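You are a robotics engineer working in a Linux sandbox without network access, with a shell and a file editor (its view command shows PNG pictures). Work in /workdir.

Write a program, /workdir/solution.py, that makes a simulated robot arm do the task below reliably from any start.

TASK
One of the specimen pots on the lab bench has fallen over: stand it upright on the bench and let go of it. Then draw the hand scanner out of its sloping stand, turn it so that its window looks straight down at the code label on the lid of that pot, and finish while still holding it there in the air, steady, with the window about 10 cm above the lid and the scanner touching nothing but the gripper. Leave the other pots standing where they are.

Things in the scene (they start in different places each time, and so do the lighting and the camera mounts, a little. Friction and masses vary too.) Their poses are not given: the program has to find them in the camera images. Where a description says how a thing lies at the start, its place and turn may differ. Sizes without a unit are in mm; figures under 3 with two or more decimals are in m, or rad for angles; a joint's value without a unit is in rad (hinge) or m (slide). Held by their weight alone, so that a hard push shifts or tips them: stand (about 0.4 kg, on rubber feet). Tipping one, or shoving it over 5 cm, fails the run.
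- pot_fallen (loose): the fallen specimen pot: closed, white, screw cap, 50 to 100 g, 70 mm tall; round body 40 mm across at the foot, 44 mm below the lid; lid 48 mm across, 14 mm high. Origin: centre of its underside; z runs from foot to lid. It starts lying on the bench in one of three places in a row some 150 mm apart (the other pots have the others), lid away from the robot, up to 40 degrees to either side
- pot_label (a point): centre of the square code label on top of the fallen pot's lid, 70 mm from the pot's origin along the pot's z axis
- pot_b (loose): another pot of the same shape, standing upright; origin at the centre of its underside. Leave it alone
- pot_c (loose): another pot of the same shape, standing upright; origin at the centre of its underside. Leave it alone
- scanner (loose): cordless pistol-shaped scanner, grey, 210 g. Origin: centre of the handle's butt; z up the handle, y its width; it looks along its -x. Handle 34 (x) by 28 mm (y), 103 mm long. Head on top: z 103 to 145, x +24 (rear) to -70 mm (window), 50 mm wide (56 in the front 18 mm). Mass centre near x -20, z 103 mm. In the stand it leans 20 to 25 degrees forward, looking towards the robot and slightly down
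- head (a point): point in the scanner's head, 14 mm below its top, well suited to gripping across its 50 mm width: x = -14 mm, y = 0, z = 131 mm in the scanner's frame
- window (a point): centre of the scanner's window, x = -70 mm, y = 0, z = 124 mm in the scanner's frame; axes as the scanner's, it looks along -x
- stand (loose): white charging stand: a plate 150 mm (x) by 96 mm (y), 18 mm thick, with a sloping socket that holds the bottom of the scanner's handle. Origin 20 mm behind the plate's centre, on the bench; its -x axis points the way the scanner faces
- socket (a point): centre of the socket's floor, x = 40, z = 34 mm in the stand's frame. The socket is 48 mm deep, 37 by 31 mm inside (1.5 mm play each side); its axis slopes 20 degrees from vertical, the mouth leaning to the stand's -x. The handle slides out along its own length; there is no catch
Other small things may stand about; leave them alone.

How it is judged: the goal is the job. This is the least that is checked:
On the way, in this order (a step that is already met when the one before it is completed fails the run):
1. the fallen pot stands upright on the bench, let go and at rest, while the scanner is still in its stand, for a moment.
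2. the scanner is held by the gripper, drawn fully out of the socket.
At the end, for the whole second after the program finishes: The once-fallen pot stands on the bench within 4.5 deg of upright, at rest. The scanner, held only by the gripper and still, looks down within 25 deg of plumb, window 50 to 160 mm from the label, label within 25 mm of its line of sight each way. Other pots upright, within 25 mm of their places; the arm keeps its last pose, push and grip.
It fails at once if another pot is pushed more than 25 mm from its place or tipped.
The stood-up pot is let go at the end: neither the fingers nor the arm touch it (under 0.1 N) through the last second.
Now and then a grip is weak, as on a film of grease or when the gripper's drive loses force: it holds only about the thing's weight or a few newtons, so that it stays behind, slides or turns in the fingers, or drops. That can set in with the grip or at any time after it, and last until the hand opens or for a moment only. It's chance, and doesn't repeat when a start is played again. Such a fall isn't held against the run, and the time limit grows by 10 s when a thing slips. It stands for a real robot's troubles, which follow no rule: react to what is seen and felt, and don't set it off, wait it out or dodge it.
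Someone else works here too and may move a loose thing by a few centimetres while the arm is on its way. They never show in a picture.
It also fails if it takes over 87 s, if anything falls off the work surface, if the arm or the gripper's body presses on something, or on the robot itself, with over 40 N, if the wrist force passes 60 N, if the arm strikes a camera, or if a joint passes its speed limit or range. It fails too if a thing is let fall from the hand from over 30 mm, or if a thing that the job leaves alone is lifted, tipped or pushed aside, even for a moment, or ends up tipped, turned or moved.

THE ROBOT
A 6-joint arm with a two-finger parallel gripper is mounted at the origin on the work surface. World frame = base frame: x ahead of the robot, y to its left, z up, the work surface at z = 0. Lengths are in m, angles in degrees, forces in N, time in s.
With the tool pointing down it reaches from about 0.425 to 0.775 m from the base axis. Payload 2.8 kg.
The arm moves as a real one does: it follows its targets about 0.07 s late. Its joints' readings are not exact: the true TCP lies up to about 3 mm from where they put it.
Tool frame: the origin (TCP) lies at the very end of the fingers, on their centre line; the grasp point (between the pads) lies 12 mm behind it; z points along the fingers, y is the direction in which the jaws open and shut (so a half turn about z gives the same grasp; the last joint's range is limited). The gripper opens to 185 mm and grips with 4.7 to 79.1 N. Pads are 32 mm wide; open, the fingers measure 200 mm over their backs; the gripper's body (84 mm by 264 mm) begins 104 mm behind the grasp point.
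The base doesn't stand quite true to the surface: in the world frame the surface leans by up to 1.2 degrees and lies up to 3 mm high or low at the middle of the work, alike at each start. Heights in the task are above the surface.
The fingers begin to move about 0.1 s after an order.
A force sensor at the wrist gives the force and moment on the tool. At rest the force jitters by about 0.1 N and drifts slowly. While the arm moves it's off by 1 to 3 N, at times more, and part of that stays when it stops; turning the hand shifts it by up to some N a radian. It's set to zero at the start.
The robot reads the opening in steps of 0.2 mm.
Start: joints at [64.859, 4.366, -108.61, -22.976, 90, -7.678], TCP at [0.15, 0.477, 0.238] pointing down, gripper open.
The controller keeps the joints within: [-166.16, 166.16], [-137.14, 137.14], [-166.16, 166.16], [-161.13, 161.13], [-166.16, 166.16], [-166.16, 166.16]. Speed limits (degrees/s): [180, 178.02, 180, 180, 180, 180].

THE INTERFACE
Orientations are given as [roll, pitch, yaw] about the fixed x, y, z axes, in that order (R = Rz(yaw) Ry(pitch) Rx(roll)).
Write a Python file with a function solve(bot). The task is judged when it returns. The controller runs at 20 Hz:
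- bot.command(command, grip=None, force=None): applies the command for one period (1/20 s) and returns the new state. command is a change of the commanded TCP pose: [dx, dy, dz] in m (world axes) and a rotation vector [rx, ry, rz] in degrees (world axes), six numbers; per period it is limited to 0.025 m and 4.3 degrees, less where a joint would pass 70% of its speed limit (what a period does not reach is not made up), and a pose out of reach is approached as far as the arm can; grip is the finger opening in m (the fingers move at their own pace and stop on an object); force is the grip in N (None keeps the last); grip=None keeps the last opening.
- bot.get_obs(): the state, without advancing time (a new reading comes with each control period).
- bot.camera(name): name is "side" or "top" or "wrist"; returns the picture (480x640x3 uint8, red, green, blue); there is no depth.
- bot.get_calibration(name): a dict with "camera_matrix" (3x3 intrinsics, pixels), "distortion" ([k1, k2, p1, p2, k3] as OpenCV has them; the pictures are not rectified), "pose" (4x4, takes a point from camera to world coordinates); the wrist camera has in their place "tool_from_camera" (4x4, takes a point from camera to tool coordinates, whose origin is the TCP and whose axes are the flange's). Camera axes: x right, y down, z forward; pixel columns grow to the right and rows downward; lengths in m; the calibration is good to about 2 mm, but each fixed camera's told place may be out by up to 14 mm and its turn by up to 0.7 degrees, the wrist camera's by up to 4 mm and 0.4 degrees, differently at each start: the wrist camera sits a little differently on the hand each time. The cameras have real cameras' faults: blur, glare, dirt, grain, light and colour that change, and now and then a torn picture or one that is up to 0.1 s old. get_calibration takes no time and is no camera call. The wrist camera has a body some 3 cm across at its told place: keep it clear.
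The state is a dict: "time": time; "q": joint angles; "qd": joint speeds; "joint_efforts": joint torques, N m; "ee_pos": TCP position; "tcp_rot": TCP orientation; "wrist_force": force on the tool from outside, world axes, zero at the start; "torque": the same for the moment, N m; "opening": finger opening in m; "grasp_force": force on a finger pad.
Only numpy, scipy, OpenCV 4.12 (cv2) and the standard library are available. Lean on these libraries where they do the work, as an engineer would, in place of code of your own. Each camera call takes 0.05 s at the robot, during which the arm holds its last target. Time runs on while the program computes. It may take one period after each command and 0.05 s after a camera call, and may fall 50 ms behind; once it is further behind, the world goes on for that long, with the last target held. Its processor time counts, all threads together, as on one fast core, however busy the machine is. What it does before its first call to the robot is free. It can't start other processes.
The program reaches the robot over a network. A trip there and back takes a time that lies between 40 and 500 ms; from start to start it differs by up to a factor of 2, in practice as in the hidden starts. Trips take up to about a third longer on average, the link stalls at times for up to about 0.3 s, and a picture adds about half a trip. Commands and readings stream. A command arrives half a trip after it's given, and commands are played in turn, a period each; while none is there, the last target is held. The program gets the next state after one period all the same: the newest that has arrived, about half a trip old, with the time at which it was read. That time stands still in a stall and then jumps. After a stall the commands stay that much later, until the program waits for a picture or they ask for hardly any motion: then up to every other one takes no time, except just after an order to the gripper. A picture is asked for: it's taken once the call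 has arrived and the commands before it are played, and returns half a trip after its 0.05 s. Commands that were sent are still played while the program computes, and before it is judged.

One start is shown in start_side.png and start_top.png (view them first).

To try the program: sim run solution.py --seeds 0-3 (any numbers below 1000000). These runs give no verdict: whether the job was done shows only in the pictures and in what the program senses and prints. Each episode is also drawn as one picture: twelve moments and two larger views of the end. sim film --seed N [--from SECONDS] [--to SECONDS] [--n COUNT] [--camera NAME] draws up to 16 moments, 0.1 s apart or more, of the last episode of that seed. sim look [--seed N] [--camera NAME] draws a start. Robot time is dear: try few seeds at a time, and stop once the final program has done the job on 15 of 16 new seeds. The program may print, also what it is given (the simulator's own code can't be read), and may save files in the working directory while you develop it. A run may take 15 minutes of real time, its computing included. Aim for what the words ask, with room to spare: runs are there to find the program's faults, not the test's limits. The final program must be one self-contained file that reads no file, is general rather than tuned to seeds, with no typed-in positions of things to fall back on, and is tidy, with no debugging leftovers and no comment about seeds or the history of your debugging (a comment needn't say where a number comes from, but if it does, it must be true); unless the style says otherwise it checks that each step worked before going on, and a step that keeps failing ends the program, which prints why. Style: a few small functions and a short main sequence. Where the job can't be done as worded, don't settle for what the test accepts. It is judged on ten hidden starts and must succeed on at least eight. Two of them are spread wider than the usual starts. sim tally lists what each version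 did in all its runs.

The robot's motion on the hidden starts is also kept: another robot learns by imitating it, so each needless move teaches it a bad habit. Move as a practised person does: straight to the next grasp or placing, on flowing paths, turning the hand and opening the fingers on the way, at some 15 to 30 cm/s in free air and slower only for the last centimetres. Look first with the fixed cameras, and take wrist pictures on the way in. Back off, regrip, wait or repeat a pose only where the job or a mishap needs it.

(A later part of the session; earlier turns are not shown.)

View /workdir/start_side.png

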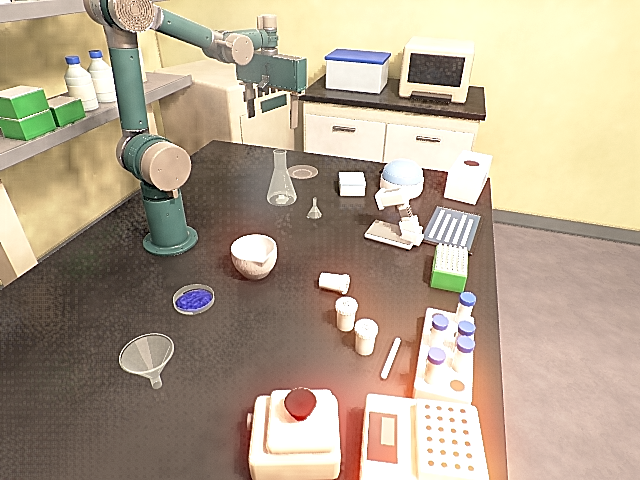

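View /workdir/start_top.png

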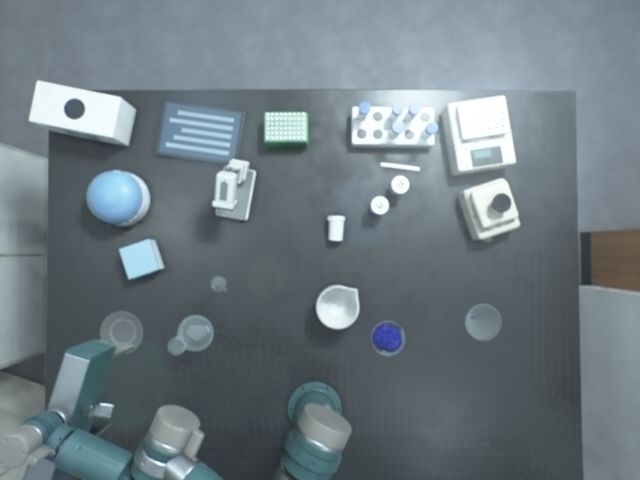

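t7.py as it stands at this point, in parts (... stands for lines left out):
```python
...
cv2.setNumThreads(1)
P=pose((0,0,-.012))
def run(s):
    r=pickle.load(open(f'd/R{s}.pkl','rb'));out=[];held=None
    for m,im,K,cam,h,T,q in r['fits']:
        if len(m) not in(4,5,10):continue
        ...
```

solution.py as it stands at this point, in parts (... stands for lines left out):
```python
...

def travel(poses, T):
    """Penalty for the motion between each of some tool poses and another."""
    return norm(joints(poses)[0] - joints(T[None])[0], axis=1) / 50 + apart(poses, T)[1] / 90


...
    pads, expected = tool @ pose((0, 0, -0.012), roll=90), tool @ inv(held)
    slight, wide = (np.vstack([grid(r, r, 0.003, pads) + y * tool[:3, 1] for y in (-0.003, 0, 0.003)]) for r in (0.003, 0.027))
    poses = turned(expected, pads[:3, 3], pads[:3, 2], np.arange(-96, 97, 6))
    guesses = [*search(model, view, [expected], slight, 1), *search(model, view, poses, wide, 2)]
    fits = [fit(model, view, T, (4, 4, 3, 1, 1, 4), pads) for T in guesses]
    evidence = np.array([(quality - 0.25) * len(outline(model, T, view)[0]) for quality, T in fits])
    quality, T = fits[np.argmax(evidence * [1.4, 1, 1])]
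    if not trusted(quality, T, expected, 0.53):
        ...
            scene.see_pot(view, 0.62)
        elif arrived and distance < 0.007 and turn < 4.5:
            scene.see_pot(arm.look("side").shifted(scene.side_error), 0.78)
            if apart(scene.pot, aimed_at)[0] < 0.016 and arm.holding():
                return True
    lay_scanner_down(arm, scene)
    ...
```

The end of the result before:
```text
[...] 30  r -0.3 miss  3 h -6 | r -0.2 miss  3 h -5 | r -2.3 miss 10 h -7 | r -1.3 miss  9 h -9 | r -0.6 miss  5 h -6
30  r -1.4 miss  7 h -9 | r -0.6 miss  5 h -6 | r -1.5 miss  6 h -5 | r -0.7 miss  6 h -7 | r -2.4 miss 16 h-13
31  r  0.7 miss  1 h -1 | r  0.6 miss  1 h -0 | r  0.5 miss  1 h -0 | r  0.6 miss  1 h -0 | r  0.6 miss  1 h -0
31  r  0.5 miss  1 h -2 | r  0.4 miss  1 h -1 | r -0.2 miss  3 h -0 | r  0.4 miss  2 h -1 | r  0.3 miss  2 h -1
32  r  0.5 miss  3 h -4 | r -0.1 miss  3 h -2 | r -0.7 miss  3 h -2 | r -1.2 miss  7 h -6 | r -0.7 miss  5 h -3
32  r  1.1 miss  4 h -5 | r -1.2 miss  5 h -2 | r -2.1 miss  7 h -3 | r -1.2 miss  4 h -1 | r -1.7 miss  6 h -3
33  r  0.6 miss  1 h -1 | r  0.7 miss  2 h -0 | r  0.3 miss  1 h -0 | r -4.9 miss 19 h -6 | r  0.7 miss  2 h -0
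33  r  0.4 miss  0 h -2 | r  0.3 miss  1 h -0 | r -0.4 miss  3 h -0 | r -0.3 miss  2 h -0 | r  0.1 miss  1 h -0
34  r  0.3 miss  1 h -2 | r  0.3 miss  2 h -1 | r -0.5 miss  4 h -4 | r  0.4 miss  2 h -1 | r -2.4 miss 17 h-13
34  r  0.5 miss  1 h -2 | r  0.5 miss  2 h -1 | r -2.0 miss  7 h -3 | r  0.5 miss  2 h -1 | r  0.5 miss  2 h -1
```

```bash
cd /workdir; python3 - <<'E'
s=open('solution.py').read()
def rep(a,b):
    global s
    assert a in s,a
    s=s.replace(a,b)
rep('''    guesses = [*search(model, view, [expected], slight, 1), *search(model, view, poses, wide, 2)]
    fits = [fit(model, view, T, (4, 4, 3, 1, 1, 4), pads) for T in guesses]
''','''    fits = [(0, T) for T in (*search(model, view, [expected], slight, 1), *search(model, view, poses, wide, 2))]
    for _ in range(2):
        fits = [fit(model, view, T, (4, 4, 3, 1, 1, 4), pads) for _, T in fits]
''')
rep("aimed_at)[0] < 0.016","aimed_at)[0] < 0.021")
open('solution.py','w').write(s)
E
OMP_NUM_THREADS=1 OPENBLAS_NUM_THREADS=1 python3 t7.py > t7.txt; python3 - <<'E'
import re,numpy as np,pickle,cv2
R=[[float(m.group(1)) if (m:=re.search(r'miss *(\d+)',c)) else np.nan for c in l.split('|')] for l in open('t7.txt') if '|' in l and not l.startswith(('25','7 '))]
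print(np.nanpercentile(R,[50,90,100],axis=0),np.isnan(R).sum(0))
ims=[]
for s in (29,30,31,32,33,34):
    L=pickle.load(open(f'd/R{s}.pkl','rb'))['log'];t=np.array([o['time'] for o in L]);k=np.r_[True,np.diff(t)>0];t=t[k];p=np.array([o['ee_pos'] for o in L])[k];v=np.linalg.norm(np.diff(p,axis=0),axis=1)/np.diff(t);qd=np.array([abs(o['qd']).max() for o in L])[k]
    im=np.full((260,1900,3),255,'uint8');P=lambda x,y,c:cv2.polylines(im,[np.c_[x,y].astype('int32')],False,c,1,cv2.LINE_AA)
    P(t[1:]*38,250-v*700,(0,0,255));P(t*38,250-qd*2,(200,200,0));P(1250-p[:,1]*450,330-p[:,0]*450,(0,0,0));P(1700-p[:,1]*450,250-p[:,2]*700,(255,0,0));ims.append(im)
cv2.imwrite('m0.png',np.vstack(ims))
E
```

View /workdir/m0.png

```text
[[ 2.   2.   2.   3.   2. ]
 [ 6.4  5.  11.3 16.3 10.4]
 [20.  20.  20.  37.  28. ]] [1 0 0 0 1]
```

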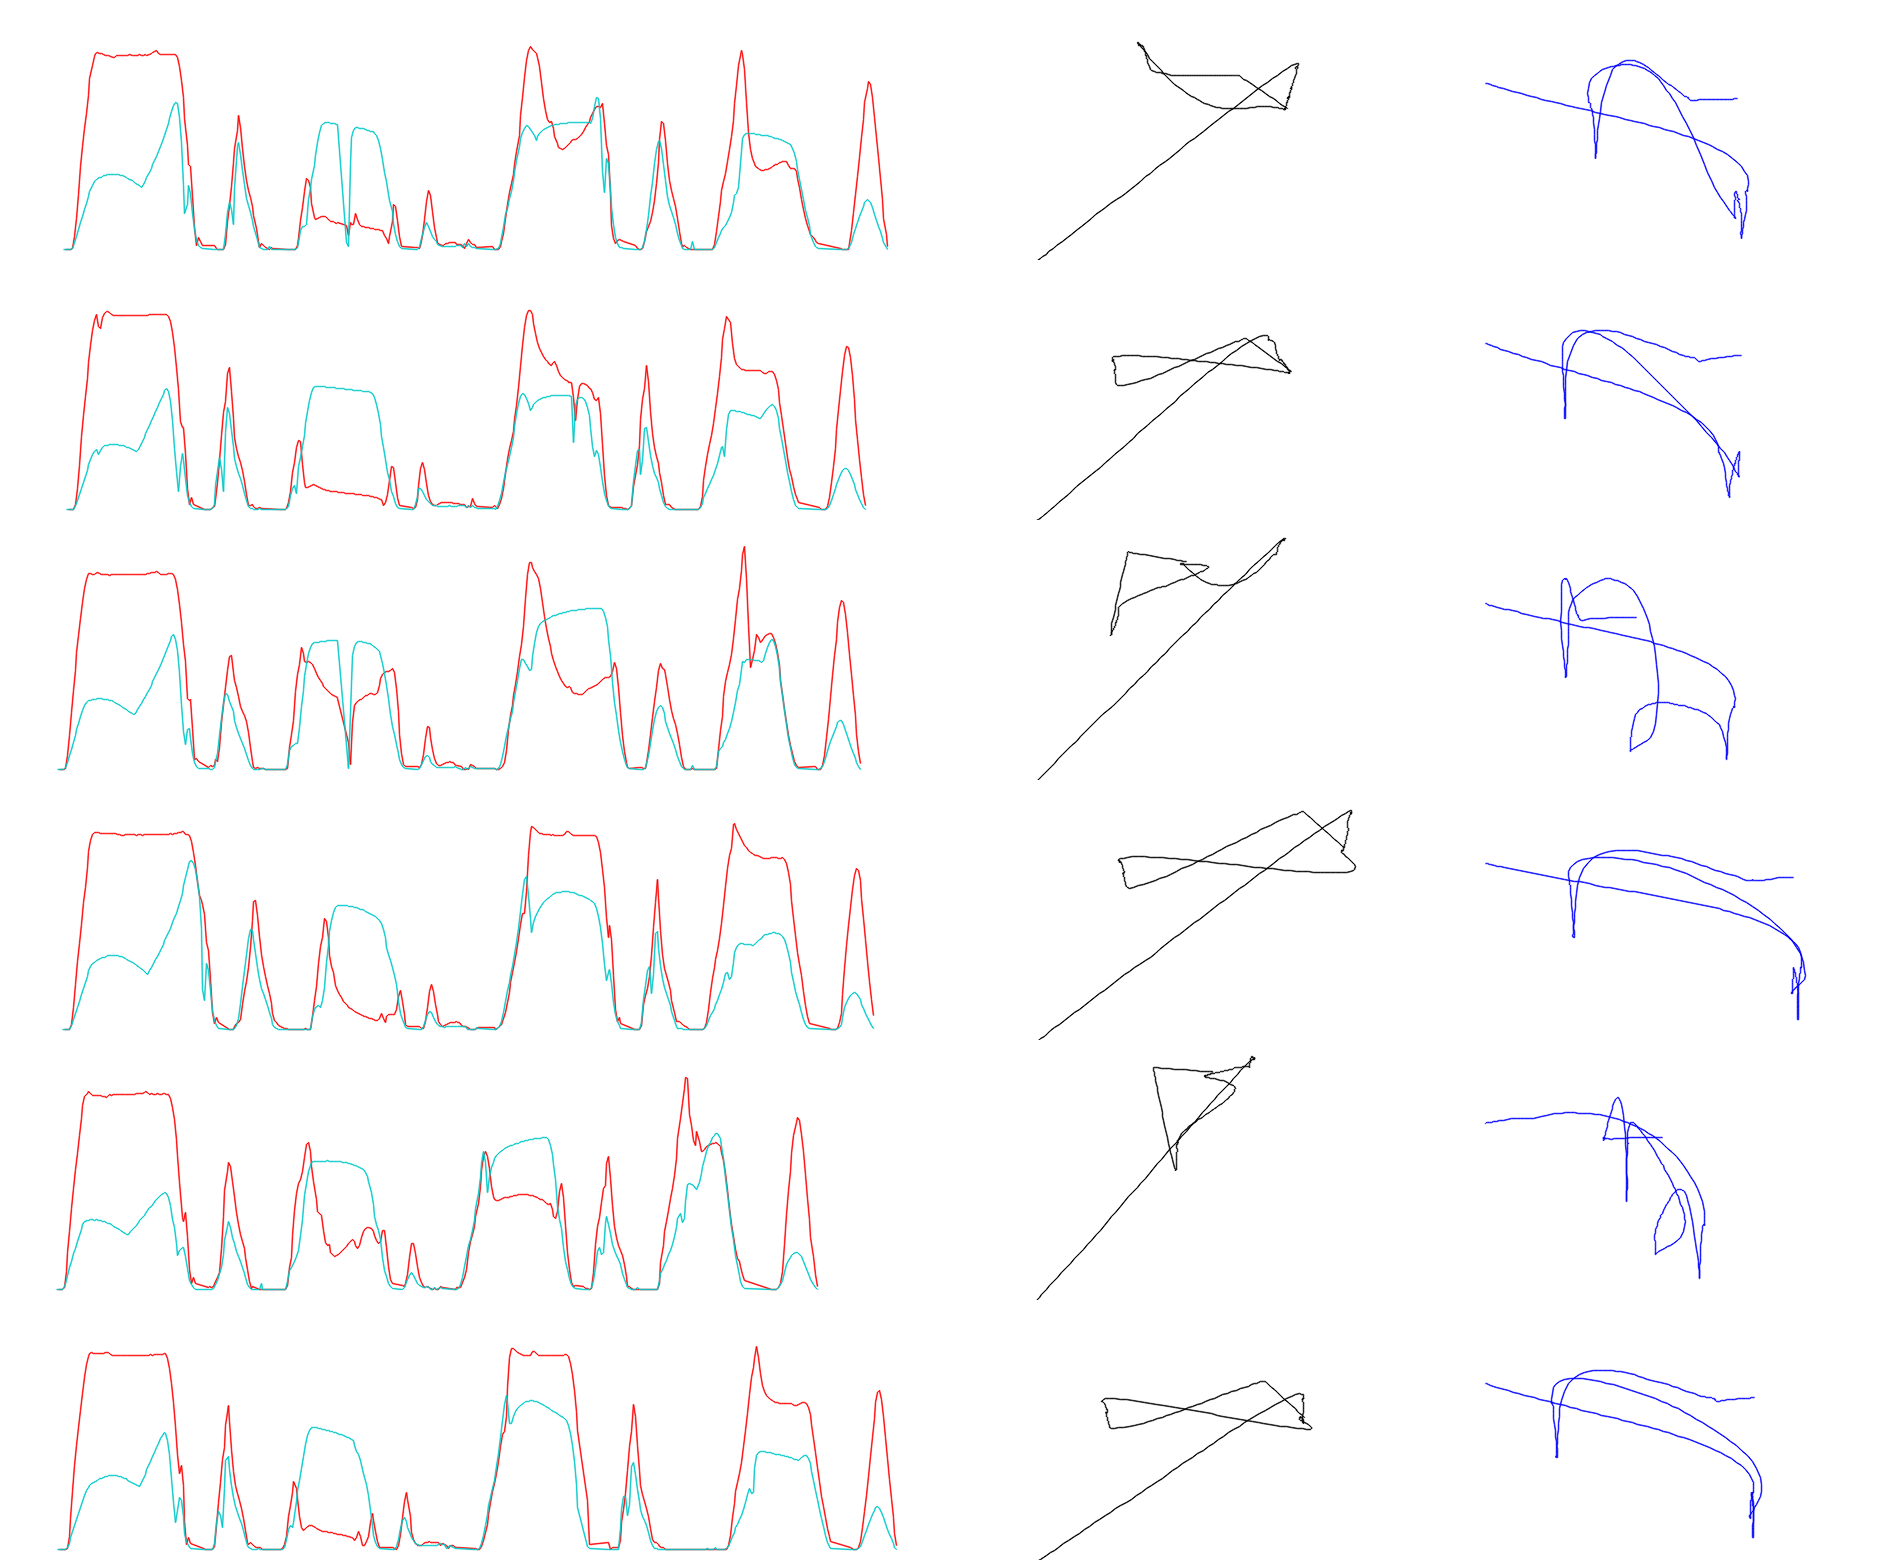

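```bash
cd /workdir; python3 - <<'E'
s=open('solution.py').read()
def rep(a,b):
    global s
    assert a in s,a
    s=s.replace(a,b)
rep('''    fits = [(0, T) for T in (*search(model, view, [expected], slight, 1), *search(model, view, poses, wide, 2))]
    for _ in range(2):
        fits = [fit(model, view, T, (4, 4, 3, 1, 1, 4), pads) for _, T in fits]
''','''    freedom = (4, 4, 3, 1, 1, 4)
    slipped = [fit(model, view, T, freedom, pads)[1] for T in search(model, view, poses, wide, 2)]
    fits = [fit(model, view, T, freedom, pads) for T in (*search(model, view, [expected], slight, 1), *slipped)]
''')
rep('''    return norm(joints(poses)[0] - joints(T[None])[0], axis=1) / 50 + apart(poses, T)[1] / 90''','''    distance, turn = apart(poses, T)
    return norm(joints(poses)[0] - joints(T[None])[0], axis=1) / 50 + distance / 0.2 + turn / 90''')
open('solution.py','w').write(s)
E
export OMP_NUM_THREADS=1 OPENBLAS_NUM_THREADS=1; python3 t7.py > t7.txt; python3 - <<'E'
import re,numpy as np
R=[[float(m.group(1)) if (m:=re.search(r'miss *(\d+)',c)) else np.nan for c in l.split('|')] for l in open('t7.txt') if '|' in l and not l.startswith(('25','7 '))]
print(np.nanpercentile(R,[50,90,100],axis=0),np.isnan(R).sum(0))
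E
python3 off.py 192 | tail -4; wc solution.py; sed -n 1,345p solution.py
```

```bash
cd /workdir; sed -n '345,$p' solution.py
```

```text
[[ 2.   2.   3.   2.   2. ]
 [ 5.4  5.  12.3 16.3 10.4]
 [11.  11.  18.  27.  28. ]] [1 0 0 0 1]
Counter({'True': 191, 'there is no room for the hand': 1}) Counter({37: 44, 33: 31, 41: 24, 29: 20, 25: 18, 17: 18, 21: 17, 9: 14, 13: 5}) time 16.836197916666666 cpu 1.0778561656673749
extra path [[117.  79. 251. 129.]
 [142. 196. 323. 191.]
 [188. 494. 446. 254.]]
  801  5460 41471 solution.py
"""Stand the fallen pot up, then hold the scanner over its label.

Things are found by fitting their outlines to the pictures: roughly with the fixed cameras,
exactly with the wrist camera. Hand poses are chosen for reach, clearance and short travel.
Poses are 4x4 matrices; a "hold" is the pose of the tool in the frame of the thing it grips.
"""
import itertools

import cv2
import numpy as np
from scipy import ndimage
from scipy.interpolate import BPoly
from scipy.optimize import least_squares
from scipy.spatial import ConvexHull
from scipy.spatial.transform import Rotation

inv, norm = np.linalg.inv, np.linalg.norm
UP, STILL, EMPTY = np.array([0, 0, 1.0]), np.zeros(3), np.zeros((0, 3))
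TRIES = 4
OPENING, STANDOFF = 0.076, 0.08
POT_FORCE, SCANNER_FORCE, LOOSE = 15, 45, 5


class Failure(Exception):
    """The job cannot go on."""


# ---------------------------------------------------------------- shapes

def pose(xyz=STILL, yaw=0, pitch=0, roll=0):
    T = np.eye(4)
    T[:3, :3] = Rotation.from_euler("ZYX", [yaw, pitch, roll], degrees=True).as_matrix()
    T[:3, 3] = xyz
    return T


def apply(T, points):
    return np.asarray(points) @ T[:3, :3].T + T[:3, 3]


def apart(A, B):
    """Distance (m) and angle (degrees) between poses."""
    turn = Rotation.from_matrix(A[..., :3, :3] @ B[:3, :3].T)
    return norm(A[..., :3, 3] - B[:3, 3], axis=-1), np.degrees(turn.magnitude())


def angle(a, b):
    return np.degrees(np.arccos(np.clip(a @ b, -1, 1)))


def box(x, y, z, chamfer=0):
    """Corners of a box, given by its extents in mm."""
    corners = np.array(list(itertools.product(x, y, z)), float)
    inward = np.sign(corners.mean(0) - corners) * chamfer
    return np.vstack([corners + inward * (1 - axis) for axis in np.eye(3)]) / 1000


def lathe(*rings):
    """Points of a round body, given by rings (radius, z) in mm."""
    a = np.linspace(0, 2 * np.pi, 32, endpoint=False)
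    return np.vstack([np.c_[r * np.cos(a), r * np.sin(a), z + 0 * a] for r, z in rings]) / 1000


def part(points, shade=1):
    """A convex piece of a model. Shade 1: lighter than the bench, 2: than all around, -1: darker, 0: only hides."""
    return points, np.unique(ConvexHull(points).equations.round(6), axis=0), shade


def moved(T, model):
    return [(apply(T, points), planes @ inv(T), shade) for points, planes, shade in model]


def hiding(model):
    return [(points, planes, 0) for points, planes, _ in model]


def corners(model):
    return np.vstack([points for points, _, _ in model])


def middle(model, T):
    return apply(T, (corners(model).min(0) + corners(model).max(0)) / 2)


def resting(model, **turn):
    """The pose of a thing that lies on the plane z = 0, so turned, with its middle over the origin."""
    T = pose(**turn)
    return pose(-np.r_[middle(model, T)[:2], apply(T, corners(model))[:, 2].min()]) @ T


BENCH = pose((0, 0, -0.0005), roll=0.56)  # the bench's plane, measured by touching it
FLANGE = [part(lathe((85, 0), (85, 12))), part(box((-100, -15), (-100, 100), (0, 20)), 0)]
POT = [part(lathe((20, 0), (22, 56))), part(lathe((24, 56), (24, 70)))]
POT_LIT, POT_SHADED = (POT[:1] + hiding(POT[1:]) + [part(lathe((23.7, 70), (23.7, 70.3)), shade)] for shade in (2, -1))
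LYING = resting(POT, pitch=86)  # on the rims of foot and lid
SCANNER = [part(box((-54, 22), (-25, 25), (103, 145), 6)), part(box((-70, -54), (-28, 28), (100, 148), 3)),
           part(box((-17, 17), (-14, 14), (0, 58), 3)), part(box((-17, 17), (-14, 14), (54, 104)), 0),
           part(box((-48, 2), (-10, 10), (145, 145.3)), -1)]
RIBS = [part(box((17.5, 18), (-12, 12), (z - 1.6, z + 1.6)), -1) for z in range(60, 93, 8)]  # seen only from close by
STAND = [part(box((-95, 55), (-48, 48), (0, 18), 3)), part(box((15, 75), (-25, 25), (18, 36)), 0),
         part(apply(pose((0.04, 0, 0.034), pitch=-20), box((-24, 24), (-21, 21), (-10, 48))), 0)]
DOCKED = pose((0.0415, 0, 0.035), pitch=-23)
STATION = STAND + moved(DOCKED, SCANNER)
NOSE_DOWN = resting(SCANNER, pitch=-62)  # on the butt and the window's lower edge
SCANNER_RESTS = (NOSE_DOWN, resting(SCANNER, roll=87), resting(SCANNER, roll=-87), resting(SCANNER, roll=178))
FINGER = [part(box((-18, 18), (-4.5, 6), (-160, 1)), 0)]
PALM = [part(box((-44, 44), (-132, 132), (-190, -156)), 0)]
AIMED = pose((0, 0, 0.07 + 0.10), pitch=-90) @ pose((0.07, 0, -0.124))  # the scanner over a pot's origin


def hold(point, **turn):
    """Tool pose with the grasp point at a point of the thing."""
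    return pose(point, **turn) @ pose((0, 0, 0.012))


# ---------------------------------------------------------------- seeing

class View:
    """A picture with its projection and its edges."""
    TONES = np.float32(100 * np.arcsin(np.linspace(-0.96, 0.97, 256)))  # stretches shadows and highlights

    def __init__(self, image, K, camera, hidden_by=(), blur=1.0):
        self.image, self.K, self.camera, self.hidden_by = image, K, camera, list(hidden_by)
        self.P, self.eye = K @ inv(camera)[:3], camera[:3, 3]
        tone = cv2.transform(cv2.LUT(image, self.TONES), np.full((1, 3), 1 / 3))
        self.fine, self.coarse = self.edges(tone, blur), self.edges(tone, 1.8 * blur)

    @staticmethod
    def edges(tone, sigma):
        smooth = cv2.GaussianBlur(tone, (0, 0), sigma)
        gx, gy = (cv2.Sobel(smooth, cv2.CV_32F, dx, 1 - dx, scale=sigma / 8) for dx in (1, 0))
        size = np.sqrt(gx * gx + gy * gy + 5 ** 2)
        return cv2.merge([gx / size, gy / size, size])

    def shifted(self, error):
        return View(self.image, self.K, pose(error) @ self.camera)

    def project(self, points):
        h = apply(self.P, points)
        return h[..., :2] / h[..., 2:]


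def sample(image, pixels):
    return cv2.remap(image, pixels.astype(np.float32), None, cv2.INTER_LINEAR, borderMode=cv2.BORDER_REPLICATE)


def outline(model, T, view, count=130):
    """The visible outline: world points, and the image directions in which it gets lighter there."""
    parts, loops, points, normals, shades = moved(T, model), [], [], [], []
    for vertices, _, shade in parts:
        pixels = view.project(vertices)
        loop = cv2.convexHull(pixels.astype(np.float32), returnPoints=False)[:, 0]
        sides = np.diff(pixels[np.r_[loop, loop[0]]], axis=0)
        if shade:
            loops.append((vertices[np.r_[loop, loop[0]]], sides, np.r_[0, np.cumsum(norm(sides, axis=1))], shade))
    distance = norm(view.eye - middle(model, T))
    spacing = 3.2 * norm(np.ptp(corners(model), axis=0)) * view.K[0, 0] / distance / count
    for vertices, sides, arc, shade in loops:
        s = np.arange(spacing / 2, arc[-1], spacing)
        side = sides[np.searchsorted(arc, s) - 1]
        points.append(np.stack([np.interp(s, arc, c) for c in vertices.T], 1))
        normals.append(np.sign(shade) * side[:, ::-1] * [-1, 1] / norm(side, axis=1)[:, None])
        shades.append(np.full(len(s), shade))
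    points, normals, shades = map(np.concatenate, (points, normals, shades))
    pixels = view.project(points)
    seen = ((pixels > 3) & (pixels < [636, 476])).all(1)
    for _, planes, shade in parts + view.hidden_by:  # drop what is hidden, or light against a light part just behind
        height = points @ planes[:, :3].T + planes[:, 3] + 0.0002
        slope = (view.eye - points) @ planes[:, :3].T + 1e-12
        enter = np.where(slope < 0, -height / slope, -1).max(1)
        leave = np.where(slope > 0, -height / slope, 1).min(1)
        behind = 0.05 / distance * (shades == 1) * (shade == 1)
        seen &= np.maximum(enter, -behind) >= leave
    return points[seen], normals[seen]


def support(g, normals):
    """How well edge samples g (trials, m, 3) follow an outline of m points. Dark on light, as in glare, counts less."""
    along = cv2.blur(g[..., 0] * normals[:, 0] + g[..., 1] * normals[:, 1], (5, 1))
    return np.maximum(along, -0.65 * along)


def search(model, view, poses, shifts, keep):
    """The few best of all poses, each moved by all shifts, by how well the picture's edges follow the outline."""
    scores = np.full((len(poses), len(shifts)), -99.0)
    moves = (shifts @ view.P[:, :3].T).astype(np.float32)
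    for row, T in zip(scores, poses):
        points, normals = (a.astype(np.float32) for a in outline(model, T, view, 64))
        if len(points) > 10:
            u, v, w = (m[:, None] + h for m, h in zip(moves.T, apply(view.P, points).astype(np.float32).T))
            g = cv2.remap(view.coarse, u / w, v / w, cv2.INTER_NEAREST)
            row[:] = (support(g, normals) - 0.2).sum(1)
    best = scores.max(0)
    for _ in range(keep):
        i = best.argmax()
        yield pose(shifts[i]) @ poses[scores[:, i].argmax()]
        best[norm(shifts - shifts[i], axis=1) < 0.025] = -99


def fit(model, view, T, freedom, frame):
    """Pull the outline onto the edges; gives (quality 0..1, pose).

    freedom is the likely error along (mm) and about (degrees) the axes of frame."""
    centre = middle(model, T)
    basis = (np.kron(np.eye(2), frame[:3, :3]) * freedom * np.repeat([0.001, np.pi / 180], 3))[:, np.flatnonzero(freedom)]

    def motion(x):
        M = np.eye(4)
        M[:3, :3] = cv2.Rodrigues(basis[3:] @ x)[0]
        M[:3, 3] = basis[:3] @ x + centre - M[:3, :3] @ centre
        return M

    def offsets(x):
        return ((view.project(apply(motion(x), local)) - trials[pick]) * normals).sum(1)

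    def misfit(x):
        return np.r_[weight * offsets(x), x]

    x = np.zeros(basis.shape[1])
    steps = np.linspace(-1, 1, 17)[:, None]
    for reach in (6, 5, 3, 3):
        points, normals = outline(model, motion(x) @ T, view)
        if len(points) < 20:
            return 0, T
        trials = view.project(points) + reach * steps[..., None] * normals
        g = sample(view.fine, trials)
        agreement = support(g, normals)
        pick = (agreement * np.sqrt(g[..., 2]) * (1 - 0.2 * steps ** 2)).argmax(0), np.arange(len(points))
        weight, local = agreement[pick] ** 2, apply(inv(motion(x)), points)
        x = least_squares(misfit, x, loss="soft_l1", f_scale=0.7, max_nfev=3).x
    return np.mean(agreement[pick] * np.exp(-(offsets(x) / 2.5) ** 2)), motion(x) @ T


def grid(x, y, step, frame=BENCH):
    """Shifts of up to x and y in a frame's xy plane."""
    X, Y = np.meshgrid(*(step * np.arange(-round(r / step), round(r / step) + 1) for r in (x, y)))
    return np.c_[X.ravel(), Y.ravel()] @ frame[:3, :2].T


def turned(T, point, axis, angles):
    """A pose turned by each of some angles about a line."""
    turns = np.tile(np.eye(4), (len(angles), 1, 1))
    turns[:, :3, :3] = Rotation.from_rotvec(np.outer(angles, axis), degrees=True).as_matrix()
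    return pose(point) @ turns @ pose(-point) @ T


def locate(model, view, T, reach, turn, keep=2, freedom=(20, 20, 0, 0, 0, 15)):
    """Fits, best first, of a thing resting on the bench within reach (x, y) and turn of a guess."""
    step = 0.006 * norm(view.eye - T[:3, 3]) ** 0.6
    poses = turned(T, middle(model, T), BENCH[:3, 2], np.linspace(-turn, turn, 1 + 2 * (turn // 9)))
    fits = [fit(model, view, guess, freedom, BENCH) for guess in search(model, view, poses, grid(*reach, step), keep)]
    return sorted(fits, key=lambda f: -f[0])


def confirmed(model, top, side, T, reach, turn, keep):
    """Like locate, with both fixed cameras: each proposes places and the other gives its opinion."""
    def opinion(view, guess):
        return locate(model, view, guess, (0.035, 0.035), 0, 1)[0]

    pairs = [(seen, opinion(side, seen[1])) for seen in locate(model, top, T, reach, turn, keep)]
    pairs += [(opinion(top, seen[1]), seen) for seen in locate(model, side, T, reach, turn, keep)]
    return sorted((((a + b) / 2, A if a > 0.5 else B) for (a, A), (b, B) in pairs), key=lambda f: -f[0])


def top_error(top):
    """The shift that takes what the top camera tells to where it is, from the robot's own teal base flange."""
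    red, green, _ = cv2.split(top.image.astype(np.float32) + 20)
    teal = cv2.cvtColor(np.clip(100 + 400 * np.log(green / red), 0, 255).astype(np.uint8), cv2.COLOR_GRAY2RGB)
    quality, T = locate(FLANGE, View(teal, top.K, top.camera), BENCH, (0.035, 0.035), 0, 1, (20, 20, 0, 0, 0, 0))[0]
    return -T[:3, 3] * [1, 1, 0] * (quality > 0.5)


# ---------------------------------------------------------------- reach and clearance

SHOULDER, OFFSET, UPPER, FORE, WRIST, TOOL = 0.2636, 0.0668, 0.3639, 0.2775, 0.2123, 0.2797
TOOL_AXES = np.array([[0, -1, 0], [0, 0, -1], [1, 0, 0.0]])
JOINT_LOW, JOINT_HIGH = np.array([[-150, -60, -140, -145, 24, -152], [150, 110, -28, 145, 156, 152]])  # comfortable


def joints(T):
    """For tool poses: joint angles (degrees), how far out of reach, and points along the wrist."""
    centre = T[:, :3, 3] - TOOL * T[:, :3, 2]
    radius = np.sqrt(np.maximum(centre[:, 0] ** 2 + centre[:, 1] ** 2 - OFFSET ** 2, 1e-6))
    q1 = np.arctan2(centre[:, 1], centre[:, 0]) - np.arctan2(OFFSET, radius)
    base = Rotation.from_euler("z", q1[:, None])
    pitch, q5, q6 = (base.inv() * Rotation.from_matrix(T[:, :3, :3] @ TOOL_AXES.T)).as_euler("YZY").T
    pitch = (pitch + np.pi / 2) % (2 * np.pi) - np.pi / 2
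    link = WRIST * np.c_[np.sin(pitch), 0 * pitch, np.cos(pitch)]
    r, h = radius - link[:, 0], centre[:, 2] - link[:, 2] - SHOULDER
    cosine = (r * r + h * h - UPPER ** 2 - FORE ** 2) / (2 * UPPER * FORE)
    q3 = -np.arccos(cosine.clip(-1, 1))
    q2 = np.arctan2(r, h) + np.arctan2(FORE * np.sin(q3), UPPER + FORE * np.cos(q3))
    wrist = [centre - base.apply(link * k + [0, side, 0]) for k, side in ((0, 0), (0.5, 0), (1, 0), (1, 0.09))]
    return np.degrees(np.c_[q1, q2, q3, pitch - q2 + q3, q5, -q6]), (abs(cosine) - 1).clip(0), np.stack(wrist, 1)


def travel(poses, T):
    """Penalty for the motion between each of some tool poses and another."""
    distance, turn = apart(poses, T)
    return norm(joints(poses)[0] - joints(T[None])[0], axis=1) / 50 + distance / 0.2 + turn / 90


def tool_rotation(q):
    wrist = Rotation.from_euler("YZY", np.c_[q[:, 1] - q[:, 2] + q[:, 3], q[:, 4], -q[:, 5]], degrees=True)
    return (Rotation.from_euler("z", q[:, :1], degrees=True) * wrist).as_matrix() @ TOOL_AXES


def ramp(excess, scale):
    return (np.maximum(excess, 0) / scale) ** 2


class Space:
    """The free room over the bench, from a map of heights, standing pots and other things (model, pose)."""
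    CELL, ORIGIN, SHAPE = 0.005, np.array([0.1, -0.85]), (340, 190)
    LEVELS = (0.025, 0.05, 0.073, 0.09, 0.13, 0.19)
    BODY = np.array([(x, y, z) for x in (-42, 42) for y in range(-132, 133, 33) for z in (-116, -152, -188, -224)]
                    + [(0, -132, -116), (0, 132, -116), (90, 18, -195), (90, 18, -225)]) / 1000
    FINGERS = np.array(list(itertools.product((-16, 0, 16), (-46, 46), (0, -20, -40, -65)))) / 1000

    def __init__(self, heights, pots, things):
        self.heights, self.pots = heights.copy(), [apply(T, (0, 0, 0.07)).astype(np.float32) for T in pots]
        for points, _, _ in (p for model, T in things for p in moved(inv(BENCH) @ T, model)):
            area = self.footprint(points) > 0
            self.heights[area] = np.maximum(self.heights[area], min(points[:, 2].max(), self.LEVELS[-1]))
        self.distances = []
        for lower in (0,) + self.LEVELS[:-1]:
            taken = (self.heights > lower + 1e-4).astype(np.uint8)
            outside, inside = (cv2.distanceTransform(m, cv2.DIST_L2, 5).clip(0, 200) for m in (1 - taken, taken))
            self.distances.append((outside - inside + taken - 0.5) * self.CELL)

    @classmethod
    def footprint(cls, points):
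        hull = cv2.convexHull(np.round((points[:, :2] - cls.ORIGIN) / cls.CELL).astype(np.int32))
        return cv2.fillConvexPoly(np.zeros(cls.SHAPE, np.uint8), hull, 1)

    def gaps(self, points):
        """Distance of each of n sets of m points from anything, and from what is known exactly: pots and scanner."""
        cells, (x, y, z) = (points[..., :2] - self.ORIGIN) / self.CELL, np.moveaxis(points, -1, 0).astype(np.float32, "C")
        layers = [(sample(distance, cells), z - level) for distance, level in zip(self.distances, self.LEVELS)]
        layers += [(np.sqrt((x - lid[0]) ** 2 + (y - lid[1]) ** 2) - 0.024, z - lid[2]) for lid in self.pots]
        gaps = np.array([np.where((d > 0) & (h > 0), np.sqrt(d * d + h * h), np.maximum(d, h)).min(1) for d, h in layers])
        return gaps.min(0), gaps[len(self.LEVELS) - 1:].min(0)

    def cost(self, T, margin=0.03, load=EMPTY):
        """Penalty of tool poses for being near things, the bench or a joint's limit; load is in the tool's frame."""
```

```text
        """Penalty of tool poses for being near things, the bench or a joint's limit; load is in the tool's frame."""
        q, beyond, wrist = joints(T)
        cost = (ramp(np.maximum(JOINT_LOW - q, q - JOINT_HIGH), 3)).sum(1) + 100 * (beyond > 0) + 1000 * beyond
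        body, held = (p @ T[:, :3, :3].transpose(0, 2, 1) + T[:, None, :3, 3] for p in (self.BODY, np.vstack([self.FINGERS, load])))
        for points, radius in ((body, 0), (wrist, 0.055)):
            rough, exact = (np.minimum(gap, points[..., 2].min(1)) - radius for gap in self.gaps(points))
            cost += ramp(margin - rough, 0.01) + ramp(0.018 - exact, 0.002)
        rough, exact = self.gaps(held)
        return cost + ramp(margin - rough, 0.01) + ramp(0.01 - exact, 0.002)


def clutter(top, *known):
    """Heights of the things that the top picture shows besides the known ones, guessed from their widths."""
    y, x = np.indices(Space.SHAPE) * Space.CELL + Space.ORIGIN[::-1, None, None]
    pixels = top.project(np.dstack([x, y, 0 * x + 0.02]))
    tone = cv2.GaussianBlur(sample(top.image, pixels).max(2), (0, 0), 0.8)
    rims = cv2.morphologyEx(cv2.Canny(tone, 45, 100, L2gradient=True), cv2.MORPH_CLOSE, np.ones((3, 3)))
    taken = ndimage.binary_fill_holes(rims) & (cv2.morphologyEx(tone, cv2.MORPH_TOPHAT, np.ones((45, 45))) > 20)
    for points, _, _ in (p for model, T in known for p in moved(T, model)):
        shadow = top.eye + (points - top.eye) * (top.eye[2] - 0.02) / (top.eye[2] - points[:, 2:])
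        taken &= cv2.dilate(Space.footprint(shadow), np.ones((7, 7))) == 0
    taken = ndimage.binary_opening(taken, np.ones((2, 2)))
    labels, count = ndimage.label(taken)
    widths = 2 * Space.CELL * (ndimage.maximum(ndimage.distance_transform_edt(taken), labels, range(count + 1)) - 0.5)
    return (1.5 * widths).clip(0.02, 0.13)[labels] * taken


# ---------------------------------------------------------------- moving

PERIOD, SPEED, TURN_RATE, JOINT_RATE, ACCELERATION = 0.05, 0.28, 65, 85, 0.55
DETOURS = np.array([(*aside, *rest) for aside in ((0, 0), (0.1, 0), (-0.1, 0), (-0.22, 0), (0, 0.1), (0, -0.1))  # x, y,
                    for rest in itertools.product((0, 0.05, 0.11, 0.2, 0.32), (0, 0.05, 0.12, 0.24), (0, 0.8))])  # z, z, late turn


def route(space, start, goal, leave=STILL, arrive=STILL, load=EMPTY):
    """Poses along a path: straight by leave, an arc over whatever is in the way, straight by arrive."""
    a, b = start[:3, 3] + leave, goal[:3, 3] - arrive
    ahead, behind = (v / (norm(v) + 1e-9) * min(0.06, 0.25 * norm(b - a)) for v in (leave, arrive))
    q0, q1 = joints(np.array([start, goal]))[0]
    controls = np.array([a, a + ahead, (2 * a + b) / 3 + ahead, (a + 2 * b) / 3 - behind, b - behind, b])

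    def arcs(options, count):
        u = np.linspace(0, 1, count)
        points = np.tile(controls[:, None], (1, len(options), 1))
        points[2:4] += [options[:, [0, 1, 2]], options[:, [0, 1, 3]]]
        late = u ** (1 + options[:, 4:]).clip(1)
        poses = np.tile(np.eye(4), (len(options) * count, 1, 1))
        poses[:, :3, 3] = BPoly(points[:, None], [0, 1])(u).transpose(1, 0, 2).reshape(-1, 3)
        poses[:, :3, :3] = tool_rotation(q0 + np.outer(late * late * (3 - 2 * late), q1 - q0))
        return poses

    best = 0
    if space:
        costs = space.cost(arcs(DETOURS, 25), 0.04, load).reshape(len(DETOURS), -1)
        best = np.argmin(costs.mean(1) + abs(DETOURS) @ [2, 2, 1, 1, 0.1])
    arc = arcs(DETOURS[[best]], 81)
    steps = np.linspace(0, 1, 12, endpoint=False)
    return np.array([*(pose(s * leave) @ start for s in steps), *arc, *(pose(-s * arrive) @ goal for s in steps[::-1])])


def timed(path, gentle):
    """The path, one pose a period: brisk in free air, at the speed gentle (m/s) at either end."""
    turns, places = Rotation.from_matrix(path[:, :3, :3]), path[:, :3, 3]
    lengths = 1e-7 + np.max([norm(np.diff(places, axis=0), axis=1),
                             np.degrees((turns[1:] * turns[:-1].inv()).magnitude()) * SPEED / TURN_RATE,
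                             abs(np.diff(joints(path)[0], axis=0)).max(1) * SPEED / JOINT_RATE], 0)
    s = np.r_[0, np.cumsum(lengths)]
    fine = np.linspace(0, s[-1], 400)
    mid = (fine[1:] + fine[:-1]) / 2
    speed = np.min([np.minimum(np.sqrt(2 * ACCELERATION * d), v + 3 * d) for d, v in zip((mid, s[-1] - mid), gentle)], 0)
    t = np.r_[0, np.cumsum(np.diff(fine) / np.minimum(speed, SPEED))]
    along = ndimage.uniform_filter1d(np.interp(np.arange(-PERIOD, t[-1] + 3 * PERIOD, PERIOD), t, fine), 4, mode="nearest")
    poses = np.stack([np.interp(along, s, c) for c in path.reshape(-1, 16).T], 1).reshape(-1, 4, 4)
    poses[:, :3, :3] = Rotation.from_matrix(poses[:, :3, :3]).as_matrix()
    return poses


class Arm:
    def __init__(self, bot):
        self.bot, self.state = bot, bot.get_obs()
        self.target = self.home = self.tool()
        self.forces, self.grip_force, self.way_out, self.camera_aside = [], 0, STILL, 0

    def holding(self):
        return self.grip_force > 0 and self.state["opening"] > 0.02

    def tool(self):
        return pose(self.state["ee_pos"], *self.state["tcp_rot"][::-1])

    def step(self, T=None, **gripper):
        T = self.target if T is None else T
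        turn = Rotation.from_matrix(T[:3, :3] @ self.target[:3, :3].T).as_rotvec(degrees=True)
        self.state = self.bot.command(np.r_[T[:3, 3] - self.target[:3, 3], turn], **gripper)
        self.target, self.forces = T, self.forces[-5:] + [self.state["wrist_force"]]

    def wait(self, done, seconds, **gripper):
        for _ in range(round(seconds / PERIOD)):
            self.step(**gripper)
            if done():
                return True
        return False

    def follow(self, poses, bump=15, **gripper):
        """Play poses. False if the load is lost, or if the wrist feels a sudden push (which is then eased)."""
        for T in poses:
            self.step(T, **gripper)
            if norm(self.forces[-1] - self.forces[0]) > bump:
                self.step(self.tool())
                return False
            if self.grip_force and not self.holding():
                return False
        return True

    def lift_off(self, poses):
        """Play the first poses after a grip. If the pads are felt to go slack, put the thing back and grip afresh."""
        start, force = self.target, self.grip_force
        for _ in range(TRIES):
            if all(self.follow([T]) and self.state["grasp_force"] > 0.7 * force for T in poses):
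                return True
            self.follow(timed(route(None, self.target, start), (1, 0.04)), force=LOOSE)
            self.release()
            if not self.grip(force):
                break
        self.grip_force = 0
        return False

    def move(self, space, goal, arrive=STILL, load=EMPTY, end_speed=1, **gripper):
        """Go to a pose, first taking the straight way out of the last grasp, if there is one."""
        leave, self.way_out, self.forces = self.way_out, STILL, []
        path = route(space, self.target, goal, leave, arrive, load)
        if joints(path)[1].any():
            raise Failure("the next pose is out of reach")
        poses = timed(path, (0.05 if leave.any() else 1, end_speed))
        first = np.argmax(apart(poses, self.target)[0] > 0.6 * norm(leave)) if self.holding() and leave.any() else 0
        return self.lift_off(poses[:first]) and self.follow(poses[first:], **gripper)

    def look(self, name):
        if abs(self.state["qd"]).max() > 1:
            self.wait(lambda: abs(self.state["qd"]).max() < 1, 0.6)
        image, c = self.bot.camera(name), self.bot.get_calibration(name)
        self.state, K = self.bot.get_obs(), c["camera_matrix"]
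        if name != "wrist":
            return View(cv2.undistort(image, K, c["distortion"]), K, c["pose"])
        tool, side = self.tool(), self.state["opening"] / 2 + 0.005
        if apart(tool, self.target)[0] > 0.004:  # the controller has cut a command short
            self.target = tool
        hand = PALM + moved(pose((0, side, 0)), FINGER) + moved(pose((0, -side, 0), 180), FINGER)
        return View(image, K, tool @ pose((0, self.camera_aside, 0)) @ c["tool_from_camera"], moved(tool, hand), 1.5)

    def grip(self, force):
        """Close the hand; True if it firmly holds something as wide as a pot or the scanner's head."""
        self.wait(lambda: self.state["grasp_force"] > 0.8 * force or self.state["opening"] < 0.01, 1.2, grip=0, force=force)
        self.step()
        self.grip_force, self.way_out, self.forces = force, STILL, []
        return 0.038 < self.state["opening"] < 0.056 and self.state["grasp_force"] > 0.5 * force

    def release(self):
        if self.state["opening"] > 0.02:
            self.way_out = -0.045 * self.target[:3, 2]
        self.grip_force = 0
        if not self.wait(lambda: self.state["opening"] > OPENING - 0.005, 3, grip=OPENING):
            raise Failure("the hand does not open")

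    def best(self, space, poses, extra=0, load=EMPTY):
        """Index of the tool pose that is clear of things, comfortable and quick to get to."""
        costs = space.cost(poses, load=load)
        i = np.argmin(costs + travel(poses, self.target) + extra)
        if costs[i] > 200:
            raise Failure("there is no room for the hand")
        return i


# ---------------------------------------------------------------- what is on the bench

WORK_AREA, WORK_REACH = BENCH @ pose((0.54, 0, 0)), (0.25, 0.5)


def upright(pot):
    return angle(pot[:3, 2], UP) < 10


def trusted(quality, T, guess, needed):
    """A faint fit will do if it lies where the thing was thought to be."""
    return quality > needed - 0.15 * (apart(T, guess)[0] < 0.015)


def pots_seen(top, side, turn, taken):
    """Distinct pots, standing or lying, clearest first, away from the taken (place, radius)."""
    found = confirmed(POT, top, side, WORK_AREA, WORK_REACH, 0, 4)
    found += confirmed(POT, top, side, WORK_AREA @ LYING, WORK_REACH, turn, 4)
    for quality, T in sorted(found, key=lambda f: -f[0]):
        if quality > 0.45 and norm(T[:2, 3]) < 0.8 and all(norm((middle(POT, T) - place)[:2]) > radius for place, radius in taken):
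            taken = taken + [(middle(POT, T), 0.045)]
            yield quality, T


class Scene:
    """The poses of pot, other pots, stand and scanner (None while it is in the stand), and the heights of the rest."""

    def __init__(self, arm):
        for attempt in range(TRIES):
            top, side = arm.look("top"), arm.look("side")
            self.top_error, self.scanner = top_error(top), None
            top = top.shifted(self.top_error)
            quality, self.stand = confirmed(STATION, top, side, WORK_AREA, WORK_REACH, 72, 2)[0]
            pots = [T for _, T in pots_seen(top, side, 72, [(middle(STATION, self.stand), 0.08)])]
            fallen, self.others = [T for T in pots if not upright(T)], [T for T in pots if upright(T)][:2]
            if quality > 0.35 and fallen and (len(self.others) == 2 or attempt):
                break
        else:
            raise Failure("the fixed cameras do not show the scanner and a fallen pot")
        self.pot = fallen[0]
        self.heights = clutter(top, (STATION, self.stand), *[(POT, T) for T in (self.pot, *self.others)])
        errors = [middle(POT, T) - middle(POT, locate(POT, side, T, (0.04, 0.04), 0, 1)[0][1]) for T in pots[:3]]
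        self.side_error = np.median(errors, 0)

    def space(self, pot=True, scanner=True):
        things = [(STAND, self.stand)] + [(POT, self.pot)] * pot + [(SCANNER, self.scanner_pose())] * scanner
        return Space(self.heights, self.others + [self.pot] * (pot and int(upright(self.pot))), things)

    def scanner_pose(self):
        return self.stand @ DOCKED if self.scanner is None else self.scanner

    def see_pot(self, view, needed=0.56):
        """Look for the pot near where it was, in the same posture; True if it is there."""
        guess, best = self.pot, 0
        looks = [(POT, 0, needed), (POT_LIT, 0, needed)]
        if not upright(guess):
            looks = [(POT, 27, needed), (POT_SHADED, 27, needed), (POT, 180, 0.8)]
        for model, turn, needed in looks:
            for quality, T in locate(model, view, guess, (0.055, 0.055), turn):
                elsewhere = all(norm((middle(POT, T) - other[:3, 3])[:2]) > 0.04 for other in self.others)
                if quality > best and trusted(quality, T, guess, needed) and elsewhere:
                    best, self.pot = quality, T
            if best > 0.72:
                break
        return best > 0

    def see_pots(self, view):
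        """Like see_pot, and place its neighbours exactly too."""
        for i, other in enumerate(self.others):
            if norm(other[:3, 3] - self.pot[:3, 3]) < 0.2:
                quality, T = max((locate(m, view, other, (0.018, 0.018), 0, 1)[0] for m in (POT, POT_LIT)), key=lambda f: f[0])
                self.others[i] = T if quality > 0.62 else other
        return self.see_pot(view)

    def see_scanner(self, view):
        """Look for the scanner, with its stand if it is in it, near where it was; True if it is there."""
        docked = self.scanner is None
        model, guess, tilt = (STATION, self.stand, 0.5) if docked else (SCANNER, self.scanner, 2)
        quality, T = locate(model, view, guess, (0.055, 0.055), 27, 2, (20, 20, 1, tilt, tilt, 15))[0]
        if not trusted(quality, T, guess, 0.52):
            return False
        self.stand, self.scanner = (T, None) if docked else (self.stand, T)
        return True

    def take_stock(self, arm):
        """After a mishap: find pot and scanner anew; if the arm hides them, from its starting pose."""
        raised = pose(arm.way_out + max(0.14 - arm.target[2, 3], 0) * UP) @ arm.target
        for needed, stop in ((0.66, raised), (0.5, arm.home)):
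            if apart(stop, arm.target)[0] > 0.01:
                arm.move(self.space(), stop)
            top, side = arm.look("top").shifted(self.top_error), arm.look("side").shifted(self.side_error)
            docked, stand = confirmed(STATION, top, side, self.stand, (0.05, 0.05), 18, 1)[0]
            found = [(docked, None)]
            if docked < 0.62:
                loose = [f for T in SCANNER_RESTS for f in confirmed(SCANNER, top, side, WORK_AREA @ T, WORK_REACH, 180, 2)]
                found += [f for f in loose if norm(middle(SCANNER, f[1]) - middle(STAND, self.stand)) > 0.07]
            quality, self.scanner = max(found, key=lambda f: f[0])
            self.stand = stand if self.scanner is None else self.stand
            taken = [(middle(SCANNER, self.scanner_pose()), 0.06)] + [(T[:3, 3], 0.045) for T in self.others]
            pot_quality, self.pot = next(pots_seen(top, side, 180, taken), (0, self.pot))
            if min(quality, pot_quality) > needed:
                return
        raise Failure("the pot or the scanner cannot be found again")


# ---------------------------------------------------------------- the job

def backed(T, distance):
    return T @ pose((0, 0, -distance))


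def reach_for(arm, scene, plan, see):
    """Take the open hand to the grasp that plan gives, with a wrist picture on the way in. True if it got there."""
    for viewpoint in (backed(np.eye(4), STANDOFF), backed(pose(pitch=25), 2 * STANDOFF)):  # the second is out of the glare
        goal = plan(arm, scene) @ viewpoint
        if not arm.move(scene.space(), goal, 0.01 * goal[:3, 2], grip=OPENING):
            return False
        if see(arm.look("wrist")) or see(arm.look("wrist")):
            grasp = plan(arm, scene)
            distance, turn = apart(backed(grasp, STANDOFF), arm.target)
            space = scene.space() if distance > 0.06 or turn > 30 else None
            return arm.move(space, grasp, 0.058 * grasp[:3, 2], end_speed=0.045)
    return False


def in_hand(model, arm, held):
    """A wrist picture and the hold that it shows (None if unclear): a thing may slide or turn between the pads."""
    view, tool = arm.look("wrist"), arm.tool()
    pads, expected = tool @ pose((0, 0, -0.012), roll=90), tool @ inv(held)
    slight, wide = (np.vstack([grid(r, r, 0.003, pads) + y * tool[:3, 1] for y in (-0.003, 0, 0.003)]) for r in (0.003, 0.027))
    poses = turned(expected, pads[:3, 3], pads[:3, 2], np.arange(-96, 97, 6))
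    freedom = (4, 4, 3, 1, 1, 4)
    slipped = [fit(model, view, T, freedom, pads)[1] for T in search(model, view, poses, wide, 2)]
    fits = [fit(model, view, T, freedom, pads) for T in (*search(model, view, [expected], slight, 1), *slipped)]
    evidence = np.array([(quality - 0.25) * len(outline(model, T, view)[0]) for quality, T in fits])
    quality, T = fits[np.argmax(evidence * [1.4, 1, 1])]
    if not trusted(quality, T, expected, 0.53):
        return view, None
    aside = apply(inv(tool) @ T @ held, (0, 0, -0.012))[1]  # the fingers centre it, so this is the camera's own error
    arm.camera_aside -= aside
    return view, inv(T) @ tool @ pose((0, aside, 0))


def pot_grasp(arm, scene):
    """Across the lid, the hand leaning over the lid's end, so that it need not lie flat once the pot stands.

    Close neighbours may call for less lean, a grasp nearer the foot or one a little to the side."""
    yaw = np.degrees(np.arctan2(scene.pot[1, 2], scene.pot[0, 2]))
    hands = [(hold(STILL, yaw=yaw, pitch=lean, roll=180) @ pose(yaw=flip), ((lean - 37) / 11) ** 2 + flip / 90)
             for lean in range(9, 42, 4) for flip in (0, 180)]
    points = [(apply(pose(apply(scene.pot, (0, 0, along)), yaw), (0, aside, 0.004)), dislike + (aside / 0.004) ** 2)
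              for along, dislike in ((0.059, 0), (0.05, 2), (0.028, 5)) for aside in (0, -0.004, 0.004, -0.008, 0.008)]
    poses = np.concatenate([pose(point) @ np.array([hand for hand, _ in hands]) for point, _ in points])
    space, dislikes = scene.space(pot=False), [a + b for _, a in points for _, b in hands]
    return poses[arm.best(space, poses, dislikes + space.cost(backed(poses, STANDOFF)))]


def free_place(arm, space, held, room, then):
    """The tool pose that puts a thing's origin on a free spot near the hand, headed so that going on to then is easy."""
    spots = apply(BENCH, (arm.target @ inv(held))[:3, 3] * [1, 1, 0]) + grid(0.2, 0.24, 0.02)
    extra = ramp(room - space.gaps(spots[:, None])[0], 0.012) + 12 * norm(spots - spots.mean(0), axis=1)
    extra += ramp(abs(norm(spots, axis=1) - 0.56) - 0.09, 0.02)
    near = np.argsort(extra)[:120]
    headings = turned(pose(-BENCH[:3, 3]) @ BENCH @ held, STILL, BENCH[:3, 2], np.arange(0, 360, 10))
    poses = np.tile(headings, (len(near), 1, 1))
    poses[:, :3, 3] += np.repeat(spots[near], len(headings), 0)
    way_out = space.cost(pose(0.04 * UP) @ backed(poses, 0.07), 0.05)
    return poses[arm.best(space, poses, np.repeat(extra[near], len(headings)) + way_out / 2 + travel(poses, then))]


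def lower(arm, height):
    """Go down by about a height, slowly at the end, until the load is felt to touch."""
    depths = [0.0]
    while depths[-1] < height + 0.007:
        depths.append(depths[-1] + PERIOD * min(0.02 * len(depths), 0.01 + 5 * max(height - 0.004 - depths[-1], 0)))
    poses, brisk = [pose(-depth * UP) @ arm.target for depth in depths], np.searchsorted(depths, height - 0.006)
    arm.forces = []
    if arm.follow(poses[1:brisk], bump=6):
        arm.follow(poses[brisk:], bump=3)


def stand_pot(arm, scene):
    """Pick the pot up, turn it upright, set it down and let go. True if it is then seen standing."""
    if not reach_for(arm, scene, pot_grasp, scene.see_pots) or not arm.grip(POT_FORCE):
        return False
    aside = apply(inv(arm.target), middle(POT, scene.pot))[1]  # the closing fingers have rolled it to the middle
    held, space, arm.way_out = inv(scene.pot) @ arm.target @ pose((0, aside, 0)), scene.space(pot=False), 0.015 * UP
    for _ in range(TRIES):
        above = pose(0.02 * UP) @ free_place(arm, space, held, 0.085, scanner_grasp(arm, scene))
        arm.move(space, above, -0.005 * UP, apply(inv(held), corners(POT)[::8]))
        if not arm.holding():
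            return False
        _, seen = in_hand(POT_LIT, arm, held)
        held = held if seen is None else seen
        if not arm.holding():
            return False
        if angle((arm.target @ inv(held))[:3, 2], UP) < 12:
            break
    lower(arm, apply(inv(BENCH) @ arm.target @ inv(held), corners(POT))[:, 2].min())
    scene.pot = BENCH @ pose(middle(POT, inv(BENCH) @ arm.target @ inv(held)) * [1, 1, 0])
    expected = scene.pot
    arm.release()
    return any(scene.see_pot(arm.look("wrist"), 0.48) and apart(scene.pot, expected)[0] < 0.012 for _ in range(2))


def scanner_grasp(arm, scene):
    """Across the head, the hand leaning over its rear; on a scanner that lies on its side, across the window's frame."""
    options = [(hold((-0.016, 0, 0.122), pitch=lean, roll=180), (lean - 40) / 12) for lean in range(15, 51, 5)]
    if scene.scanner is not None:
        options += [(hold((-0.016, 0, 0.122), pitch=lean, roll=180), 1) for lean in (65, 130, 145)]
        options += [(hold((-0.058, 0, 0.124), yaw=side * lean, roll=-side * 90), (lean - 35) / 8)
                    for lean in (20, 25, 30, 35) for side in (-1, 1)]
        options += [(held @ pose(yaw=180), dislike) for held, dislike in options]
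    poses, space = scene.scanner_pose() @ np.array([held for held, _ in options]), scene.space(scanner=False)
    extra = np.array([dislike for _, dislike in options]) ** 2 + 1000 * ((poses[:, 2, 2] > -0.5) | (abs(poses[:, 2, 1]) > 0.25))
    return poses[arm.best(space, poses, extra + space.cost(backed(poses, STANDOFF)) + space.cost(pose(0.1 * UP) @ poses))]


def scan_pose(arm, scene, held, aside=0):
    """The tool pose that aims the window at the label, or one short of it, with the pot in view past the fingers."""
    space, load = scene.space(scanner=False), apply(inv(held), corners(SCANNER)[::3])
    poses = turned(pose(scene.pot[:3, 3]) @ AIMED @ held, scene.pot[:3, 3], UP, np.arange(0, 360, 5))
    if angle(poses[0, :3, 2], -UP) > 80:
        return None
    stops = poses.copy()
    stops[:, :2, 3] -= aside * (0.095 * poses[:, :2, 1] + 0.11 * poses[:, :2, 2])
    costs = space.cost(poses, load=load)
    i = arm.best(space, stops, costs, load)
    return stops[i] if costs[i] < 12 else None


def lay_scanner_down(arm, scene):
    """For a fresh grip: set the butt on the bench and let the scanner pivot in loose fingers on to its nose."""
    space, held = scene.space(scanner=False), NOSE_DOWN @ hold((-0.016, 0, 0.122), pitch=10, roll=180)
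    end = free_place(arm, space, held, 0.12, arm.target)
    scene.scanner = end @ inv(held) @ NOSE_DOWN
    swing = turned(end, apply(scene.scanner, (-0.017, 0, 0)), scene.scanner[:3, 1], np.linspace(60, 0, 30))
    swing[:, :3, :3] = end[:3, :3]
    arm.move(space, swing[0], -0.04 * UP, apply(inv(swing[0]), corners(moved(scene.scanner, SCANNER))[::3]), 0.05, force=LOOSE)
    arm.follow(timed(swing, (0.04, 0.02)))


def scan_pot(arm, scene):
    """Draw the scanner and aim it at the label. True once it is seen to sit still in the hand there."""
    if not reach_for(arm, scene, scanner_grasp, scene.see_scanner) or not arm.grip(SCANNER_FORCE):
        return False
    held, space = inv(scene.scanner_pose()) @ arm.target, scene.space(scanner=False)
    arm.way_out = 0.07 * scene.scanner_pose()[:3, 2] if scene.scanner is None else 0.04 * UP
    for stop in range(TRIES + 1):
        goal, aimed_at = scan_pose(arm, scene, held, aside=stop == 0), scene.pot
        if goal is None:
            break
        arrived = arm.move(space, goal, load=apply(inv(held), corners(SCANNER)[::3]))
        if not arm.holding():
            return False
        view, seen = in_hand(SCANNER + RIBS, arm, held)
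        distance, turn = (np.inf, np.inf) if seen is None else apart(seen, held)
        held = held if seen is None else seen
        if not arm.holding():
            return False
        if stop == 0:
            view.hidden_by += moved(arm.tool() @ inv(held), hiding(SCANNER))
            scene.see_pot(view, 0.62)
        elif arrived and distance < 0.007 and turn < 4.5:
            scene.see_pot(arm.look("side").shifted(scene.side_error), 0.78)
            if apart(scene.pot, aimed_at)[0] < 0.021 and arm.holding():
                return True
    lay_scanner_down(arm, scene)
    return False


def solve(bot):
    cv2.setNumThreads(1)
    arm = Arm(bot)
    try:
        scene = Scene(arm)
        for _ in range(TRIES):
            if (upright(scene.pot) or stand_pot(arm, scene)) and scan_pot(arm, scene):
                print("Done: the pot stands and the scanner is held over its label.")
                return
            arm.release()
            scene.take_stock(arm)
        raise Failure("the scanner cannot be picked up and aimed" if upright(scene.pot) else "the pot cannot be stood up")
    except Failure as why:
        print("Stopped:", why)
```

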